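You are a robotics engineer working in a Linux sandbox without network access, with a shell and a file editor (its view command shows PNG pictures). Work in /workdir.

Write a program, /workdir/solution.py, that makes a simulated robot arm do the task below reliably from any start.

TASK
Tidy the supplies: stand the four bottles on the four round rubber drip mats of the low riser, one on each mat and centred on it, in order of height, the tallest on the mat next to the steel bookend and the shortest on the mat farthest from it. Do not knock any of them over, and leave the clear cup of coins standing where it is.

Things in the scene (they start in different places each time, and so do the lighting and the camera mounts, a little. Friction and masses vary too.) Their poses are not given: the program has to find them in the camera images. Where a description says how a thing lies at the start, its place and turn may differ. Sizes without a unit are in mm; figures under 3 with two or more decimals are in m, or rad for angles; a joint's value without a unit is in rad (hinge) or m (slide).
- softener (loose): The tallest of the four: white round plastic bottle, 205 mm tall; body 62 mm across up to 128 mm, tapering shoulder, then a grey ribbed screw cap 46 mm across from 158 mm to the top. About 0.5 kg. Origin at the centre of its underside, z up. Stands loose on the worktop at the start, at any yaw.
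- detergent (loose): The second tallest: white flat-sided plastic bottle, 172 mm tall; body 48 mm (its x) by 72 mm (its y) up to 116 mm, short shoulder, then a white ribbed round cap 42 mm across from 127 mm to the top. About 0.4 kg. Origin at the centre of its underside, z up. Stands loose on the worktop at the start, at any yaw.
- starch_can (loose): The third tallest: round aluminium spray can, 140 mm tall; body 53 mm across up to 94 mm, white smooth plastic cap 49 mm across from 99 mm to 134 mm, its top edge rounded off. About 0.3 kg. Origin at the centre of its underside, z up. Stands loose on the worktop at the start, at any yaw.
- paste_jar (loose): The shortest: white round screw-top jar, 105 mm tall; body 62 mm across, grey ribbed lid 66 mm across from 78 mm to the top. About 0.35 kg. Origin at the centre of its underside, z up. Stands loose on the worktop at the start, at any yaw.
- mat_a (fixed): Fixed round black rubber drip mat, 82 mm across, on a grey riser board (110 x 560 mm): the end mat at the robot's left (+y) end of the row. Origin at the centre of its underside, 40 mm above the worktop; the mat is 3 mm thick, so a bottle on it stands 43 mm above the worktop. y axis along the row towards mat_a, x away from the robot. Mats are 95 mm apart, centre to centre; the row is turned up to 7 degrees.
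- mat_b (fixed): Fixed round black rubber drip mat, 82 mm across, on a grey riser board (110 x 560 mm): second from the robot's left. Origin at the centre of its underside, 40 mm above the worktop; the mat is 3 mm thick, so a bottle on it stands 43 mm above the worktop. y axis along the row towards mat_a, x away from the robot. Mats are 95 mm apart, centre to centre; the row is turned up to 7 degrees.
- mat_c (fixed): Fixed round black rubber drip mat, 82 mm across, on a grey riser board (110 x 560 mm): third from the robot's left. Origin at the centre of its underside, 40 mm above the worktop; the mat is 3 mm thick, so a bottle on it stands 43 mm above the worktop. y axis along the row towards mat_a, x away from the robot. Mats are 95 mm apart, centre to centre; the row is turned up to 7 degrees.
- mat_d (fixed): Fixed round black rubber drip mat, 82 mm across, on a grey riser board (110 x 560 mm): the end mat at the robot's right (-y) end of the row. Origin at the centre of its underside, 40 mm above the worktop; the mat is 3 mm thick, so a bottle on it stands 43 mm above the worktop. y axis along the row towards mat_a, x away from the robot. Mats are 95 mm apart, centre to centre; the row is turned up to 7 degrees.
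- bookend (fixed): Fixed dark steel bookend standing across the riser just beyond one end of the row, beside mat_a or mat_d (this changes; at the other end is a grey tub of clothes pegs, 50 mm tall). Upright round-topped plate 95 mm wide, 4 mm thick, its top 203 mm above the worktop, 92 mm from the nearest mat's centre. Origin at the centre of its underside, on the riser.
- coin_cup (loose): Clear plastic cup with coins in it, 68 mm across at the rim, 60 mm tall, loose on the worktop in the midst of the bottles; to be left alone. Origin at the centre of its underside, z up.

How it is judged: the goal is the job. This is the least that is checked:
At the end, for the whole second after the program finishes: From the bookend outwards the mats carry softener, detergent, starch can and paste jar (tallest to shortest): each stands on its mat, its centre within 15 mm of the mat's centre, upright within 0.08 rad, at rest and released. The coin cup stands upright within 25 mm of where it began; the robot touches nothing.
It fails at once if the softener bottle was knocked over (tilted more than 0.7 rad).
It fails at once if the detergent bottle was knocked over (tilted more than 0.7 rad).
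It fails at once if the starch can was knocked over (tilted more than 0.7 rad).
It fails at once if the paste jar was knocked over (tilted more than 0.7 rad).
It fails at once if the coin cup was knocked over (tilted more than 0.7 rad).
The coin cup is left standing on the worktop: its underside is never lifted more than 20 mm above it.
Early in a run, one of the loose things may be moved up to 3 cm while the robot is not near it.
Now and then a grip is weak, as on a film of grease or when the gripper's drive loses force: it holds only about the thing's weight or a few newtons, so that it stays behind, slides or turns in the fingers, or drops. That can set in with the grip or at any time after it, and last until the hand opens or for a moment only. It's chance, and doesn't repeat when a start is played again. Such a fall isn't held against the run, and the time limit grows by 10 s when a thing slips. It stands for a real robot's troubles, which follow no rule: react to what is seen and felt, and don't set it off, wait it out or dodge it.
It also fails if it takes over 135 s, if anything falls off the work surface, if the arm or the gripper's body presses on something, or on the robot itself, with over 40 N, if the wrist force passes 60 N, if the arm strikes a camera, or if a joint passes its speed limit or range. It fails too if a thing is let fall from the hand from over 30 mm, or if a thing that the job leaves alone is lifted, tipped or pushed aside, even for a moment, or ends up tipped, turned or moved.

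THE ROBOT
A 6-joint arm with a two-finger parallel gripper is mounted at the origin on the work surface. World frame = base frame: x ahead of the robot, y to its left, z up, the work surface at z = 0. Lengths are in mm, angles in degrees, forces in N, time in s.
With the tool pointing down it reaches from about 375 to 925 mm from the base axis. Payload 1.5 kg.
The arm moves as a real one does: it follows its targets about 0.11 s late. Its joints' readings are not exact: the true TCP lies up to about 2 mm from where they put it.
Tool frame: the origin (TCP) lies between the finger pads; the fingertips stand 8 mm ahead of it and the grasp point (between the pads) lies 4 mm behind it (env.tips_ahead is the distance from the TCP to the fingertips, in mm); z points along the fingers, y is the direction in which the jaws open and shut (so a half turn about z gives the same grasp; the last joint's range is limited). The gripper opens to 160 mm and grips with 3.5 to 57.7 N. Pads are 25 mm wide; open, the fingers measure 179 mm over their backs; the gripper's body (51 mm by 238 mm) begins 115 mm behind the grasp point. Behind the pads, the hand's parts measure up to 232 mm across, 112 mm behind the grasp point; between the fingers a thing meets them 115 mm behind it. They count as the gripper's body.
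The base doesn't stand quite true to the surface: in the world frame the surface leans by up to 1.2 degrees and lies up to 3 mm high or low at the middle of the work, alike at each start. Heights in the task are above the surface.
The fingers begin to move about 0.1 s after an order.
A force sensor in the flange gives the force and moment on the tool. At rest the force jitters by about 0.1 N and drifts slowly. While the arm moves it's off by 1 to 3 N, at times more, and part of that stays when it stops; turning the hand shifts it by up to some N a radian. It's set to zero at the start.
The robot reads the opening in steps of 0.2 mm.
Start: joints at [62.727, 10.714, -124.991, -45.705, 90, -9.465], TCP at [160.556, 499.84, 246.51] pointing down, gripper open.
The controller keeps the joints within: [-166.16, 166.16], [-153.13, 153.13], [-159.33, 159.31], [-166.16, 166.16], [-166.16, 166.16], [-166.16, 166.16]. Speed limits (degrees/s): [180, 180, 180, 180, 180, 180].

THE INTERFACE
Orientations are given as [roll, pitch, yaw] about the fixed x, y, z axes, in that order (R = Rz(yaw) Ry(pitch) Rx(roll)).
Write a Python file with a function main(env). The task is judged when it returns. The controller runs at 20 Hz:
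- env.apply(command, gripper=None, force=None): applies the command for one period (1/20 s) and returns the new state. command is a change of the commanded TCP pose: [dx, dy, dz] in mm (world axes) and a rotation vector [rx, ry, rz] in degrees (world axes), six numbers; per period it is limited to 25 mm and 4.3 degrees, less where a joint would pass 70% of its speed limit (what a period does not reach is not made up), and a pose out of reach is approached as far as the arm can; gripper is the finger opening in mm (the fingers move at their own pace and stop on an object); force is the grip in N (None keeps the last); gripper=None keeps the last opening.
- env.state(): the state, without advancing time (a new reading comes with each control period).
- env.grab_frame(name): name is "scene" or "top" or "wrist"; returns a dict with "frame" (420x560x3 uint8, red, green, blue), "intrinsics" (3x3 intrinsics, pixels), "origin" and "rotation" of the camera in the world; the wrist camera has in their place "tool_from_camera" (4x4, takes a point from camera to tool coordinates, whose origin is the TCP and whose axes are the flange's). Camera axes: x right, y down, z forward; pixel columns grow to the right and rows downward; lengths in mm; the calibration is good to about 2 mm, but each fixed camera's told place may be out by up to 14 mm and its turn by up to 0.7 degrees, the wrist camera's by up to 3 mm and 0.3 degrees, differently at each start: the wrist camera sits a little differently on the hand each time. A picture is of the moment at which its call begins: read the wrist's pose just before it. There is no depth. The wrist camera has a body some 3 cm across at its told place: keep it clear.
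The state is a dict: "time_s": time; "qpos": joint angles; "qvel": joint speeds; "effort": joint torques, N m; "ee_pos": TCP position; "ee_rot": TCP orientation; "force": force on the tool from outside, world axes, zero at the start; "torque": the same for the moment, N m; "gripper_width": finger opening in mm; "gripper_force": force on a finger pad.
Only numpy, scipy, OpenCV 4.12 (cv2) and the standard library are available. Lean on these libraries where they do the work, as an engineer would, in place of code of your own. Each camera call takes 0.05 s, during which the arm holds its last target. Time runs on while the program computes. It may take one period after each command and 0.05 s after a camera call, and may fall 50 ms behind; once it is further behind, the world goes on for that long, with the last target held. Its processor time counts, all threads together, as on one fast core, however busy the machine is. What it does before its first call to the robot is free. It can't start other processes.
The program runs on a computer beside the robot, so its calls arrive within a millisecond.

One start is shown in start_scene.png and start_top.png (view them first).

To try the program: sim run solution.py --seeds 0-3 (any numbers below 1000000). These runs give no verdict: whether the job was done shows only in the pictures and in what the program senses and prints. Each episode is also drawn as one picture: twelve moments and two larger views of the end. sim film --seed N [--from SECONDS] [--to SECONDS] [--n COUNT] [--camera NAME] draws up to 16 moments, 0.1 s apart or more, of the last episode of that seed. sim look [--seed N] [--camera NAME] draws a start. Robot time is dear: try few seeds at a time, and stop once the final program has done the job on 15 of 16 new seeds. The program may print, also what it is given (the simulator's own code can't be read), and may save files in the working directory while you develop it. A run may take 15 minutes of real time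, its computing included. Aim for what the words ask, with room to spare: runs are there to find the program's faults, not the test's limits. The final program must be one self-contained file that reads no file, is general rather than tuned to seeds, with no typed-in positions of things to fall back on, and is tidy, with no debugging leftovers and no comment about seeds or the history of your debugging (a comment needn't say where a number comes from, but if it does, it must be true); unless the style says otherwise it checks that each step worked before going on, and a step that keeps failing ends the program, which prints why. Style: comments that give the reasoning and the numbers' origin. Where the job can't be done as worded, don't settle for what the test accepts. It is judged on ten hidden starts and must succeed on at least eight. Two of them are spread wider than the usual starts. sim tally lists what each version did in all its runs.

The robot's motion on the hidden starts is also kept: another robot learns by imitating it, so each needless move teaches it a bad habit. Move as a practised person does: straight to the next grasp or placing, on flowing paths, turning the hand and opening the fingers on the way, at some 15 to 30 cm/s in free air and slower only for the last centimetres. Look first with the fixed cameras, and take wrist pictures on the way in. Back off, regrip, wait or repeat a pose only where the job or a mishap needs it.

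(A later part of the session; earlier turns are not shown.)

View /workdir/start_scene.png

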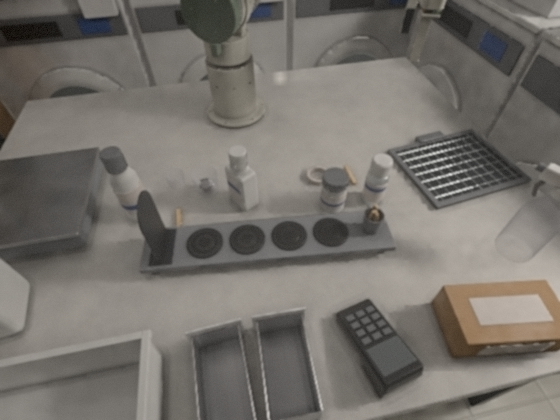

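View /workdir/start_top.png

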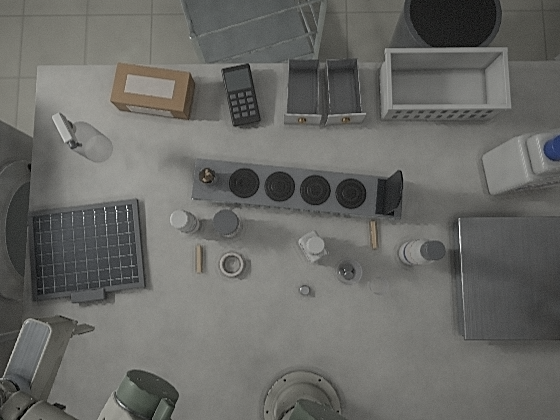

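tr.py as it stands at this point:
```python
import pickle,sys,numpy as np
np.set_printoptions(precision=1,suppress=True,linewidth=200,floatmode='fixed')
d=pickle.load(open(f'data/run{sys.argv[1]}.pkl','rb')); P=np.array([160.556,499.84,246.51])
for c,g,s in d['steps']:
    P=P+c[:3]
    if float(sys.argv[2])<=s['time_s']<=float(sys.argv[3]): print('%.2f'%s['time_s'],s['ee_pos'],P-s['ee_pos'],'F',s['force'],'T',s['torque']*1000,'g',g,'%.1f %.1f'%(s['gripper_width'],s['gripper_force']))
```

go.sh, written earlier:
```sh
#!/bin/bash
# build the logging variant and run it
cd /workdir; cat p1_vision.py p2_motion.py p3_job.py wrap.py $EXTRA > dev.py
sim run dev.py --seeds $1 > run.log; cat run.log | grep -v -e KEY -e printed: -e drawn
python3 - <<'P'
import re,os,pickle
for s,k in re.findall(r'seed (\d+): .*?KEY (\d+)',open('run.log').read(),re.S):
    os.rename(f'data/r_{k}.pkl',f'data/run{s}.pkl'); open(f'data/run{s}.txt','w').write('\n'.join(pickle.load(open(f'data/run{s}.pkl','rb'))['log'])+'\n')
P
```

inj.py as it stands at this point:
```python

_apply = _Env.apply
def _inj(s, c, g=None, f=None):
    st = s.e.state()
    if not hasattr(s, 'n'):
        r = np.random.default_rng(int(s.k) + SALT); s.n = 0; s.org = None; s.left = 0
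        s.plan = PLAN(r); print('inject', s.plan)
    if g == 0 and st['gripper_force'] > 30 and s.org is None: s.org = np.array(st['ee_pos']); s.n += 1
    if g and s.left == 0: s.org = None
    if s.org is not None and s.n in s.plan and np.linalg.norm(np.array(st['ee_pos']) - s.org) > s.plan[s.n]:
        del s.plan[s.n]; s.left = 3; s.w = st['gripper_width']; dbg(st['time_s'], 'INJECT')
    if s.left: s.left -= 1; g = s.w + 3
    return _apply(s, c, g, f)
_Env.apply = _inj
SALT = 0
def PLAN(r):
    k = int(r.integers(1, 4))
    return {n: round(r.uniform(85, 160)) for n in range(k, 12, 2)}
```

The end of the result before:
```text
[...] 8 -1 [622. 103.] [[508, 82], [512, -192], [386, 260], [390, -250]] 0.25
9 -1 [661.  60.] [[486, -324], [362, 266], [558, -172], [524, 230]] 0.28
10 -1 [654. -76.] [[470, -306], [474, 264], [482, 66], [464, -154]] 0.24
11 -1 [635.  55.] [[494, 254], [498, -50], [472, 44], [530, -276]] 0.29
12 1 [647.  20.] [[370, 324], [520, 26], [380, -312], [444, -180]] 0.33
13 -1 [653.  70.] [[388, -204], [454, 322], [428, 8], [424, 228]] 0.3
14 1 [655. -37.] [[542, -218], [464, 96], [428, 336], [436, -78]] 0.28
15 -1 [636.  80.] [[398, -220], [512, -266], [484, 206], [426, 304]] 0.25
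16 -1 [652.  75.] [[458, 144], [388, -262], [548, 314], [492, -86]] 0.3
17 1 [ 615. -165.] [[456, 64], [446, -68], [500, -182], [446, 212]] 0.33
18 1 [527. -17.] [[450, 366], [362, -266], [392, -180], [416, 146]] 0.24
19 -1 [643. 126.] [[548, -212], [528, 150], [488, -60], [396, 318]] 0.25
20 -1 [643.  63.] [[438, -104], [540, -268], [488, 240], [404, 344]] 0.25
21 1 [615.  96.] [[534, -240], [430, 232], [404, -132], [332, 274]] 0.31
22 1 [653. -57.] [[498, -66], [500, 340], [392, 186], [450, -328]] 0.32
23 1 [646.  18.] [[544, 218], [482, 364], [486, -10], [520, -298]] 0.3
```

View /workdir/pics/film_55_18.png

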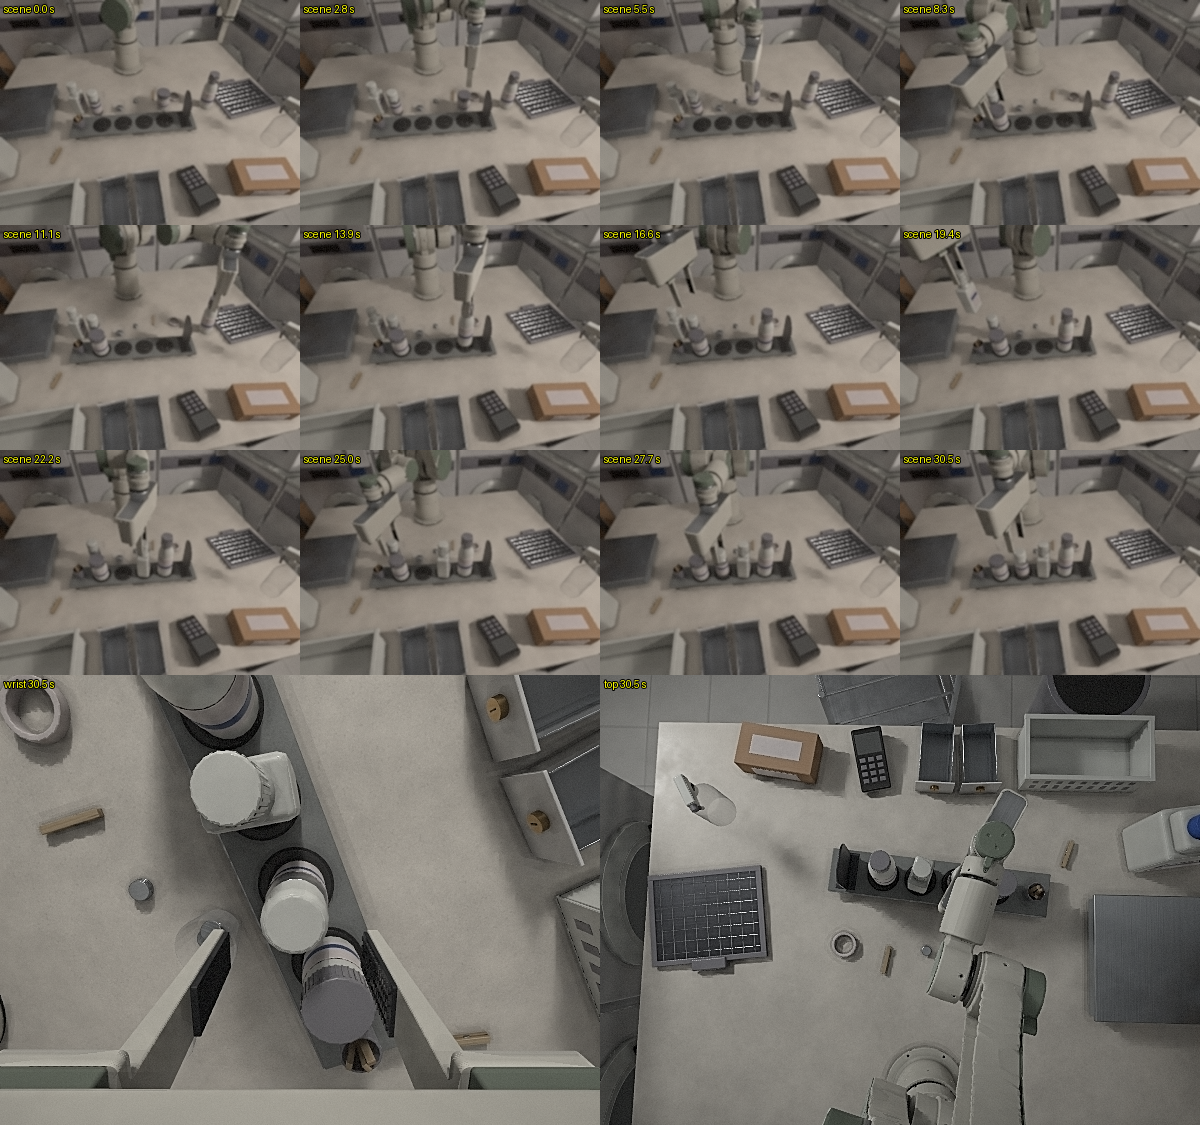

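```bash
cd /workdir; python3 -c "
import cProfile,pstats,runpy
cProfile.run('runpy.run_path(\"prof.py\")','p.out'); pstats.Stats('p.out').sort_stats('tottime').print_stats(5)" | tail -10
sed -i 's/s.left = 3;/s.left = 5;/; s/st\[.gripper_force.\] > 30/st["gripper_force"] > 25/' inj.py; python3 - <<'E'
s=open('inj.py').read(); s=s[:s.index("def PLAN")]+'''def PLAN(r):
    return {int(n): round(r.uniform(85, 170)) for n in r.choice([1, 2, 3, 4, 5], 2, replace=False)}
'''
open('inj.py','w').write(s)
E
EXTRA=inj.py ./go.sh 20-25; grep -E "lying|STAND|NO T|INJ" data/run2[0-5].txt
```

```text
   List reduced from 2701 to 5 due to restriction <5>

   ncalls  tottime  percall  cumtime  percall filename:lineno(function)
     4504    6.147    0.001    6.147    0.001 {matchTemplate}
    91/88    0.349    0.004    0.352    0.004 {built-in method _imp.create_dynamic}
     1848    0.190    0.000    0.190    0.000 {GaussianBlur}
     3093    0.152    0.000    0.250    0.000 /workdir/lib.py:137(edges)
     1521    0.127    0.000    0.127    0.000 {warpPerspective}


seed 20: ran (74.6 s, 1.85 s of it while the program computed)
  peaks (forces smoothed over 0.04 s; joint_speed as a share of its limit): {'wrist_N': 20.41, 'joint_speed': 0.46}
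    inject {4: 100, 5: 158}
    23.9 s, starch can: it slipped out of the fingers
    35.6 s, starch can: it is not seen standing where it was set down
    46.5 s, starch can: it is not seen standing where it was set down
    57.3 s, starch can: it is not seen standing where it was set down
    68.3 s, starch can: it is not seen standing where it was set down
    73.2 s, starch can: it has not come to rest
    Stopped: the starch can could not be put away in 6 tries
seed 21: ran (54.54 s, 2.94 s of it while the program computed)
  peaks (forces smoothed over 0.04 s; joint_speed as a share of its limit): {'wrist_N': 23.16, 'joint_speed': 0.35}
    inject {2: 155, 4: 117}
    12.6 s, softener: it slipped out of the fingers
    33.5 s, detergent: it slipped out of the fingers
    Stopped: the detergent can't be found
seed 22: ran (51.58 s, 3.83 s of it while the program computed)
  peaks (forces smoothed over 0.04 s; joint_speed as a share of its limit): {'wrist_N': 12.8, 'joint_speed': 0.34}
    inject {4: 108, 2: 168}
    24.3 s, paste jar: it slipped out of the fingers
    42.5 s, paste jar: it has not come to rest
    Stopped: the paste jar can't be found
seed 23: ran (28.37 s, 0.42 s of it while the program computed)
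  peaks (forces smoothed over 0.04 s; joint_speed as a share of its limit): {'wrist_N': 24.06, 'joint_speed': 0.28}
    inject {3: 127, 2: 139}
    5.2 s, starch can: the grip was weak
    All four bottles stand on their mats.
    [[-6.8, -2.0], [-1.1, -1.0], [-2.6, -5.1], [2.0, 2.0]]
seed 24: ran (21.76 s, 0.51 s of it while the program computed)
  peaks (forces smoothed over 0.04 s; joint_speed as a share of its limit): {'wrist_N': 13.71, 'joint_speed': 0.36}
    inject {3: 167, 2: 161}
    10.4 s, softener: the grip was weak
    13.1 s, softener: it slipped out of the fingers
    Stopped: the softener has fallen where the hand can't get at its cap
seed 25: ran (27.62 s, 0.87 s of it while the program computed)
  peaks (forces smoothed over 0.04 s; joint_speed as a share of its limit): {'wrist_N': 15.59, 'joint_speed': 0.34}
    inject {4: 139, 3: 139}
    18.9 s, detergent: it slipped out of the fingers
    Stopped: the detergent has fallen where the hand can't get at its cap
6 run
data/run20.txt:23.19 INJECT
data/run20.txt:26.29 lying starch can 0.64 [455.07 143.16  27.  ] 184.00
data/run20.txt:28.83 lying starch can 0.64 [454.07 145.16  27.  ] 183.00
data/run20.txt:28.83 STAND [407.13 142.7   22.  ] 3.00 115.21
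data/run20.txt:38.23 lying starch can 0.69 [453.02 145.88  27.  ] 182.00
data/run20.txt:39.66 lying starch can 0.68 [453.02 146.88  27.  ] 183.00
data/run20.txt:39.66 STAND [406.09 144.42  22.  ] 3.00 115.54
data/run20.txt:49.16 lying starch can 0.68 [457.98 147.61  27.  ] 183.00
data/run20.txt:50.40 lying starch can 0.68 [457.98 148.61  27.  ] 183.00
data/run20.txt:50.40 STAND [411.04 146.15  22.  ] 3.00 110.30
data/run20.txt:59.98 lying starch can 0.70 [463.93 149.34  27.  ] 182.00
data/run20.txt:61.33 lying starch can 0.66 [463.93 150.34  27.  ] 184.00
data/run20.txt:61.33 STAND [417.05 147.06  22.  ] 4.00 103.96
data/run20.txt:70.94 lying starch can 0.51 [471.85 148.64  27.  ] 178.00
data/run20.txt:73.15 lying starch can 0.54 [512.85 154.64  27.  ] 4.00
data/run21.txt:11.88 INJECT
data/run21.txt:14.78 lying softener 0.69 [510.98  26.67  31.  ] 94.00
data/run21.txt:16.74 lying softener 0.69 [507.98  28.67  31.  ] 93.00
data/run21.txt:16.74 STAND [503.9  106.56  26.  ] 93.00 48.00
data/run21.txt:32.89 INJECT
data/run21.txt:35.94 lying detergent 0.39 [435.49 131.28  36.  ] 25.00
data/run21.txt:40.15 lying detergent 0.34 [714.49 409.28  36.  ] 48.00
data/run21.txt:44.67 lying detergent 0.32 [ 389.49 -151.72   36.  ] 39.00
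data/run21.txt:48.28 lying detergent 0.37 [530.49 746.28  36.  ] 74.00
data/run21.txt:52.60 lying detergent 0.28 [ 389.49 -357.72   36.  ] 33.00
data/run22.txt:11.01 INJECT
data/run22.txt:23.56 INJECT
data/run22.txt:26.81 lying paste jar 0.39 [ 768.38 -269.61   33.  ] 93.00
data/run22.txt:29.05 lying paste jar 0.38 [381.38 104.39  33.  ] 163.00
data/run22.txt:31.73 lying paste jar 0.48 [ 788.38 -305.61   33.  ] 91.00
data/run22.txt:35.15 lying paste jar 0.32 [786.38  35.39  33.  ] 223.00
data/run22.txt:38.46 lying paste jar 0.53 [ 665.38 -663.61   33.  ] -4.00
data/run22.txt:42.55 lying paste jar 0.30 [ 668.38 -700.61   33.  ] 89.00
data/run22.txt:43.70 lying paste jar 0.45 [ 594.38 -606.61   33.  ] 346.00
data/run22.txt:44.81 lying paste jar 0.44 [ 594.38 -607.61   33.  ] 345.00
data/run22.txt:45.91 lying paste jar 0.42 [  630.38 -1080.61    33.  ] 265.00
data/run22.txt:47.87 lying paste jar 0.36 [ 815.38 -136.61   33.  ] 6.00
data/run22.txt:49.77 lying paste jar 0.41 [  616.38 -1257.61    33.  ] 265.00
data/run23.txt:6.95 INJECT
data/run23.txt:NO TOUCH
data/run23.txt:12.65 INJECT
data/run24.txt:12.36 INJECT
data/run24.txt:15.16 lying softener 0.75 [344.3   18.07  31.  ] 133.00
data/run24.txt:20.24 lying softener 0.81 [349.3   15.07  31.  ] 133.00
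data/run24.txt:20.24 STAND [296.1   72.11  26.  ] -47.00 28.05
data/run25.txt:18.20 INJECT
data/run25.txt:20.80 lying detergent 0.62 [506.21  92.04  24.  ] 302.00
data/run25.txt:25.98 lying detergent 0.63 [510.21  93.04  24.  ] 303.00
data/run25.txt:25.98 STAND [544.25  40.62  19.  ] -57.00 -27.87
```

```bash
cd /workdir; cp data/run2[0-5].pkl keep/; python3 tr.py 20 30.4 35.7 | awk 'NR%2'; sim film --seed 20 --from 30.5 --to 35.5 --n 12 --camera wrist; sim film --seed 21 --from 32.6 --to 36 --n 12 --camera scene;  sim film --seed 22 --from 23.3 --to 27 --n 12 --camera scene; python3 tr.py 23 6.7 8.6; cat data/run23.txt | awk '$1>6 && $1<14'
```

```text
30.43 [408.8 143.1  53.0] [-1.7 -0.4 -5.0] F [ 4.2 -1.9  0.3] T [-47.9 -29.7 104.3] g 69.0 68.9 0.0
30.53 [409.1 143.1  46.5] [-1.9 -0.4 -3.9] F [ 4.7 -1.7 -0.4] T [-43.1 -56.5 114.6] g 69.0 68.9 0.0
30.63 [408.2 143.0  41.2] [-1.1 -0.3 -2.1] F [ 4.0 -1.2  0.2] T [-46.5  -7.3  95.8] g 69.0 68.9 0.0
30.73 [408.2 142.9  38.4] [-1.1 -0.2 -2.1] F [ 4.2 -1.9  0.3] T [-41.9 -21.5 100.0] g 69.0 68.9 0.0
30.83 [408.2 143.0  36.4] [-1.1 -0.3 -2.8] F [ 4.3 -2.2  0.1] T [-32.5 -37.9 113.6] g 69.0 68.9 0.0
30.93 [407.7 142.9  33.8] [-0.6 -0.2 -3.0] F [ 4.8 -2.1 -0.2] T [-31.9 -36.1 111.3] g 69.0 68.9 0.0
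31.03 [407.2 142.8  30.9] [-0.1 -0.1 -2.9] F [ 4.5 -1.7 -0.1] T [-37.0 -18.3 120.6] g 69.0 68.9 0.0
31.13 [407.2 142.8  28.0] [-0.1 -0.1 -2.8] F [ 4.6 -1.7  0.0] T [-34.2 -34.4  99.8] g 69.0 68.9 0.0
31.23 [407.1 142.8  25.3] [-0.0 -0.1 -2.0] F [ 5.1 -1.6  0.0] T [-33.1 -47.1 103.3] g 69.0 68.9 0.0
31.33 [407.0 142.8  23.1] [ 0.1 -0.1 -0.9] F [ 5.5 -1.9  0.2] T [-44.1 -23.3 118.9] g 69.0 68.9 0.0
31.43 [407.0 142.8  22.1] [ 0.1 -0.1 -0.1] F [ 5.4 -2.3  0.5] T [-53.2 -33.3 116.8] g 69.0 68.9 0.0
31.53 [407.1 142.8  22.0] [ 0.0 -0.1 -0.0] F [ 5.2 -2.3  0.6] T [-44.6 -26.1 130.2] g 0 68.9 0.0
31.63 [407.2 142.8  22.1] [-0.0 -0.1 -0.1] F [ 5.6 -2.2  0.5] T [-38.7 -40.5 123.5] g 0 56.4 0.0
31.73 [407.1 142.7  22.0] [-0.0 -0.0  0.1] F [ 5.5 -2.2  0.1] T [-82.9 -51.4 128.6] g 0 48.5 9.0
31.83 [407.1 142.7  22.1] [ 0.0 -0.0  1.9] F [ 5.5 -2.3 -0.9] T [-53.8 -72.3 125.5] g 0 48.5 9.0
31.93 [407.0 142.7  23.3] [0.4 0.0 7.0] F [ 5.0 -2.0 -2.0] T [-42.0 -41.5 108.1] g 0 48.5 9.0
32.03 [406.4 142.6  29.2] [ 1.5  0.1 11.8] F [ 5.3 -1.5 -3.5] T [-31.5  52.2 119.1] g 0 48.3 9.0
32.13 [407.2 142.7  40.2] [ 2.0  0.1 12.8] F [ 4.8 -2.0 -2.3] T [-66.1  48.3 110.9] g 0 48.3 9.0
32.23 [408.7 142.9  52.7] [ 2.5  0.0 12.1] F [ 5.4 -2.4 -2.7] T [-16.8  23.9 113.7] g 0 48.3 9.0
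32.33 [409.6 142.9  64.5] [ 4.5  0.2 11.9] F [ 5.9 -2.0 -3.2] T [-36.4 100.9 133.0] g 0 48.3 9.0
32.43 [412.3 143.0  76.2] [ 5.9  0.3 11.5] F [ 4.1 -1.9 -2.4] T [-16.6  38.8 112.0] g 0 48.3 9.0
32.53 [416.1 143.2  87.4] [ 7.5  0.4 10.9] F [ 5.1 -1.9 -2.0] T [-40.5  67.3 109.1] g 0 48.3 9.0
32.63 [421.1 143.5  98.1] [ 9.3  0.4 10.0] F [ 3.7 -1.0 -2.3] T [-42.8  81.0 101.6] g 0 48.3 9.0
32.73 [427.7 143.8 107.7] [11.2  0.5  8.7] F [ 3.3 -0.8 -2.8] T [-30.8  81.2 112.7] g 0 48.3 9.0
32.83 [435.9 144.3 116.0] [12.9  0.6  7.0] F [ 3.7 -1.4 -2.6] T [-46.7  95.6  98.0] g 0 48.3 9.0
32.93 [445.7 144.8 122.6] [14.0  0.7  5.0] F [ 4.6 -1.5 -3.1] T [-31.4  43.4 107.2] g 0 48.3 9.0
33.03 [456.5 145.3 127.3] [14.7  0.7  3.2] F [ 4.6 -1.7 -1.9] T [-30.8  41.0 101.6] g 0 48.3 9.0
33.13 [467.7 145.9 130.1] [13.2  0.7  1.6] F [ 4.3 -1.5 -2.1] T [-41.4  37.9 102.5] g 0 48.3 9.0
33.23 [478.1 146.4 131.9] [7.8 0.4 0.0] F [ 5.5 -1.8 -2.1] T [-37.0 -58.6 112.5] g 0 48.3 9.0
33.33 [484.1 146.6 132.0] [2.9 0.3 0.0] F [ 6.1 -2.0 -2.2] T [-50.1 -84.7 107.6] g 0 48.3 9.0
33.43 [485.2 146.7 131.3] [1.9 0.2 0.7] F [ 4.7 -2.2 -2.7] T [-50.9  13.1  91.2] g 0 48.3 9.0
33.53 [485.3 146.7 131.2] [1.7 0.2 0.8] F [ 4.4 -2.5 -2.5] T [-56.8  40.5 107.5] g 0 48.3 9.0
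33.63 [486.0 146.8 131.6] [1.0 0.1 0.4] F [ 4.7 -2.5 -2.5] T [-47.5  28.4 105.8] g 0 48.3 9.0
33.73 [486.4 146.9 131.8] [0.6 0.0 0.2] F [ 4.9 -2.5 -2.2] T [-55.3  30.5 110.7] g 0 48.3 9.0
33.83 [486.6 146.9 131.8] [ 0.4 -0.0  0.1] F [ 4.7 -2.7 -2.5] T [-65.1  33.7 125.1] g 0 48.3 9.0
33.93 [486.7 146.8 131.8] [ 0.3  0.0 -0.5] F [ 5.0 -2.8 -2.2] T [-70.7  28.3 119.2] g 0 48.3 9.0
34.03 [486.7 146.8 131.0] [ 0.3  0.1 -1.5] F [ 4.7 -2.5 -2.7] T [-56.4  70.4 118.7] g 0 48.3 9.0
34.13 [487.7 146.9 129.8] [-0.7 -0.1 -2.9] F [ 4.7 -2.3 -2.6] T [-47.3  28.3 110.4] g 0 48.3 9.0
34.23 [487.8 146.9 127.2] [-0.8 -0.1 -3.1] F [ 5.0 -2.1 -2.4] T [-44.8  26.5 120.4] g 0 48.3 9.0
34.33 [487.1 146.9 123.9] [-0.1  0.0 -2.6] F [ 5.0 -1.6 -2.0] T [-40.0  42.5 120.2] g 0 48.3 9.0
34.43 [487.1 146.9 121.1] [-0.1  0.0 -2.6] F [ 4.7 -1.8 -2.9] T [-47.0  46.8 114.7] g 0 48.3 9.0
34.53 [487.2 146.9 118.4] [-0.1  0.0 -2.7] F [ 4.9 -2.2 -2.3] T [-55.6  24.5 103.9] g 0 48.3 9.0
34.63 [487.1 146.9 115.7] [-0.1  0.0 -2.7] F [ 4.9 -2.4 -1.8] T [-44.8  41.0 105.4] g 0 48.3 9.0
34.73 [487.2 146.9 112.9] [-0.1 -0.0 -2.8] F [ 2.7 -2.0  1.8] T [-102.7  531.4   97.7] g 0 48.3 9.0
34.83 [488.7 147.1 112.1] [-1.7 -0.2 -0.2] F [ 4.5 -2.2  4.9] T [  4.6 145.0 130.0] g 77.0 48.3 9.0
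34.93 [487.5 147.1 111.7] [-0.5 -0.2  0.2] F [ 4.8 -2.3  0.6] T [-23.3 -35.8 125.6] g 77.0 52.9 0.0
35.03 [487.4 147.1 111.9] [-0.3 -0.2 -0.0] F [ 4.6 -1.7  0.2] T [-13.5 -35.9 116.3] g 77.0 70.1 0.0
35.13 [487.2 146.9 111.9] [-0.2 -0.0  0.0] F [ 4.9 -2.2  0.4] T [-54.4 -42.1 109.9] g 77.0 76.2 0.0
35.23 [487.1 146.9 111.9] [-0.1 -0.0  0.0] F [ 5.0 -2.3  0.6] T [-60.6 -48.5 106.8] g 77.0 76.8 0.0
35.33 [487.1 146.9 111.9] [-0.1 -0.0 -0.0] F [ 5.0 -2.3  0.3] T [-32.2 -43.8 119.6] g 77.0 77.0 0.0
35.43 [487.1 146.9 111.9] [-0.0 -0.0 -0.0] F [ 4.7 -2.3  0.3] T [-36.1 -25.4 107.4] g 77.0 77.0 0.0
35.53 [487.1 146.9 111.9] [-0.0 -0.0 -0.0] F [ 4.9 -2.4  0.2] T [-61.3 -40.8 107.9] g 77.0 77.0 0.0
35.68 [487.0 146.9 111.9] [-0.0 -0.0 -0.0] F [ 5.1 -2.1  0.2] T [-39.6 -39.6 124.4] g 77.0 77.0 0.0
picture: /workdir/pics/part_3_20.png
picture: /workdir/pics/part_4_21.png
picture: /workdir/pics/part_5_22.png
6.70 [562.8 -21.4 192.3] [21.6 -1.3  0.3] F [ 1.3  0.9 -1.5] T [   1.7 -126.6   -7.2] g 0 48.1 38.0
6.75 [572.3 -22.5 192.1] [21.5 -1.3  0.0] F [-0.4  0.4 -2.3] T [-42.8 -29.6   8.3] g 0 48.1 38.0
6.80 [581.5 -23.6 191.5] [26.0 -1.7 -1.1] F [-0.2 -0.4 -1.2] T [-41.3  16.6   9.4] g 0 48.1 38.0
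6.90 [601.9 -25.8 189.7] [17.4 -0.9 -2.2] F [ 5.1  0.6 -1.8] T [  73.0 -618.5    5.3] g 0 48.1 38.0
6.95 [607.7 -27.3 188.6] [18.7  0.4 -3.4] F [-3.0 -1.8 -1.5] T [-285.8  400.3   -1.3] g 0 48.1 38.0
7.00 [616.0 -26.9 186.4] [16.1 -0.2 -3.7] F [ 0.9  1.9 -1.1] T [ 183.7 -228.3  -14.5] g 51.114 48.1 38.0
7.05 [622.8 -28.0 183.5] [13.5  0.9 -3.3] F [ 0.3  0.2 -3.1] T [-147.5   -3.2  -25.0] g 51.114 48.1 38.0
7.10 [629.3 -28.3 181.3] [10.2  1.2 -3.7] F [ 0.8 -0.5  0.4] T [-50.3 -91.3  17.7] g 51.114 50.1 0.0
7.15 [634.0 -28.4 179.1] [ 8.1  1.2 -4.2] F [-0.2 -0.6 -0.0] T [-91.4  50.3 -33.4] g 51.114 50.7 0.1
7.20 [637.3 -28.1 176.3] [ 7.3  0.9 -6.1] F [-0.7  0.4  0.0] T [-11.1 123.6 -10.4] g 51.114 51.1 0.3
7.30 [642.2 -27.6 170.2] [ 3.8  0.4 -2.9] F [0.7 0.1 0.4] T [25.8 11.9 -3.9] g 0 51.1 0.3
7.35 [642.5 -27.6 167.6] [ 4.0  0.5 -0.3] F [-2.2 -0.4  0.2] T [-12.4 318.3 -14.8] g 0 51.1 0.4
7.40 [643.9 -26.9 166.6] [2.9 0.1 1.1] F [-9.6  3.3 16.6] T [ 850.2 3524.5  -26.6] g 0 48.5 57.5
7.45 [644.2 -26.4 166.6] [ 2.7 -0.4  1.4] F [-12.0   2.7  14.0] T [ 801.7 3925.2  -10.7] g 0 48.5 57.5
7.50 [644.9 -26.4 166.8] [ 2.1 -0.2  1.3] F [-2.1  0.0  1.5] T [-81.9 543.0   4.0] g 0 48.5 56.6
7.55 [645.3 -26.8 166.9] [1.7 0.2 1.0] F [-0.9 -0.5 -1.1] T [-102.4  160.9    7.6] g 0 48.5 56.5
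7.60 [645.6 -26.6 167.2] [1.4 0.2 0.4] F [ 0.5 -0.7 -1.8] T [-203.5 -182.1   -4.7] g 0 48.1 42.6
7.65 [646.0 -26.3 167.3] [ 1.1 -0.1 -0.4] F [ 0.6  0.5 -1.9] T [ 47.9 -28.1 -23.1] g 0 48.1 40.5
7.70 [646.1 -26.4 167.0] [ 1.0  0.1 -0.9] F [-1.5  0.8  1.4] T [ -1.9 409.8 -20.3] g 0 48.1 40.2
7.75 [646.7 -26.5 167.0] [ 0.5  0.1 -1.8] F [-1.9  0.8  2.1] T [ 56.8 615.5 -30.8] g 0 48.1 40.2
7.80 [647.3 -26.5 166.8] [-0.2  0.1 -2.7] F [-2.7  0.6  4.4] T [113.1 840.8 -21.2] g 0 48.1 40.2
7.85 [647.7 -26.4 166.2] [-0.5  0.1 -3.2] F [-3.8  0.6  4.8] T [ 181.2 1039.0   -0.8] g 0 48.1 40.2
7.90 [647.7 -26.2 165.0] [-0.5 -0.0 -3.2] F [-4.1  1.0  5.1] T [ 255.6 1149.7  -16.3] g 0 48.1 40.2
7.95 [647.7 -26.1 163.7] [-0.5 -0.1 -3.1] F [-3.7  1.7  4.1] T [ 289.7 1129.2  -24.3] g 0 48.1 40.2
8.00 [647.6 -26.1 162.3] [-0.4 -0.2 -2.9] F [-3.4  1.4  4.3] T [ 299.4 1115.5  -31.8] g 0 48.1 40.2
8.05 [647.5 -26.0 160.9] [-0.3 -0.2 -2.6] F [-3.1  1.3  3.8] T [ 294.0 1061.3  -26.9] g 0 48.1 40.2
8.10 [647.5 -26.0 159.5] [-0.2 -0.2 -2.3] F [-3.2  1.5  3.5] T [ 315.5 1013.1  -32.8] g 0 48.1 40.2
8.15 [647.4 -26.0 158.3] [-0.2 -0.2 -1.8] F [-3.4  1.3  4.7] T [309.4 972.8 -25.0] g 0 48.1 40.2
8.20 [647.3 -26.0 157.2] [-0.1 -0.3 -1.2] F [-3.2  1.9  4.0] T [293.0 965.7 -33.8] g 0 48.1 40.2
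8.25 [647.3 -26.0 156.4] [-0.1 -0.2 -0.7] F [-2.9  1.4  4.3] T [298.1 954.7 -21.7] g 0 48.1 40.2
8.30 [647.3 -26.0 155.9] [-0.0 -0.2 -0.3] F [-3.1  1.5  4.2] T [302.6 940.5 -28.3] g 0 48.1 40.2
8.35 [647.3 -26.0 155.7] [-0.1 -0.2 -0.1] F [-3.2  1.3  4.1] T [300.5 959.2 -27.6] g 0 48.1 40.2
8.40 [647.3 -26.0 155.6] [-0.1 -0.2  0.0] F [-3.0  1.4  4.2] T [317.2 953.4 -29.4] g 77.0 48.1 40.2
8.45 [647.3 -26.1 155.6] [-0.1 -0.2 -0.0] F [-2.9  1.4  3.6] T [308.4 931.6 -28.8] g 77.0 48.1 40.2
8.50 [647.4 -26.5 155.6] [-0.2  0.2  0.0] F [ 0.6  0.7 -0.1] T [ 20.0  69.4 -27.0] g 77.0 52.7 0.3
8.55 [647.3 -26.7 155.5] [-0.1  0.5  0.1] F [-0.3  0.2  0.1] T [-56.4  32.8  -3.0] g 77.0 60.8 0.0
6.40 slide 0.00 [0.5  0.49 0.36 0.32 0.29 0.22 0.19 0.18 0.14 0.05]
6.80 slide 0.00 [0.49 0.46 0.38 0.35 0.31 0.24 0.22 0.21 0.15 0.04]
6.95 INJECT
7.10 WEAK 0.00 0.00 139.15
7.20 slide 16.00 [-0.31  0.04  0.35  0.38  0.39  0.37  0.35  0.31  0.28  0.28]
8.35 touch starch can [  0.05   0.17 -14.2 ] 6.16 [647.22 -26.22 169.88] [ 0.   -0.16 -0.01] 48.11 40.21
8.55 starch can [645.17 -31.37  45.57] [-2. -5.  0.] sc [0.66 0.54 0.27] tone [0.13 0.15 0.12]
8.55 PLACED starch can [-2. -5.  0.]
9.70 softener [544.99 220.88   0.  ] [-5.  0.  0.] sc [0.98 0.18 0.05] tone [-0.27 -0.31  0.07]
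10.15 softener [544.99 218.88   0.  ] [ 0. -2.  0.] sc [ 0.84 -0.08 -0.19] tone [-0.36  0.01  0.04]
10.85 softener [544.99 220.88   0.  ] [0. 2. 0.] sc [ 0.78 -0.04 -0.14] tone [-0.37 -0.36  0.08]
11.30 softener [545.99 219.88   0.  ] [ 1. -1.  0.] sc [ 0.56  0.04 -0.29] tone [-0.38 -0.32 -0.04]
11.30 gripped softener 43.36 37.98 0.76 72.19
11.85 slide 0.00 [ 0.36  0.3   0.21  0.14  0.05  0.02 -0.02 -0.09 -0.15 -0.09]
12.20 slide 0.00 [ 0.34  0.29  0.16  0.08  0.04 -0.   -0.01 -0.06 -0.11 -0.15]
12.20 detergent [488.93 365.1    0.  ] [ 1. -2.  0.] sc [ 0.95  0.21 -0.  ] tone [0.16 0.04 0.03]
12.65 INJECT
13.10 touch softener [ 2.3   3.18 14.43] 5.79 [665.58 162.2  217.8 ] [-8.53  1.97 21.85] 44.35 18.99
13.30 softener [658.81 160.92  45.77] [-7. -2.  0.] sc [0.67 0.08 0.14] tone [-0.38 -0.39 -0.39]
13.30 PLACED softener [-7. -2.  0.]
```

View /workdir/pics/part_3_20.png

View /workdir/pics/part_4_21.png

View /workdir/pics/part_5_22.png

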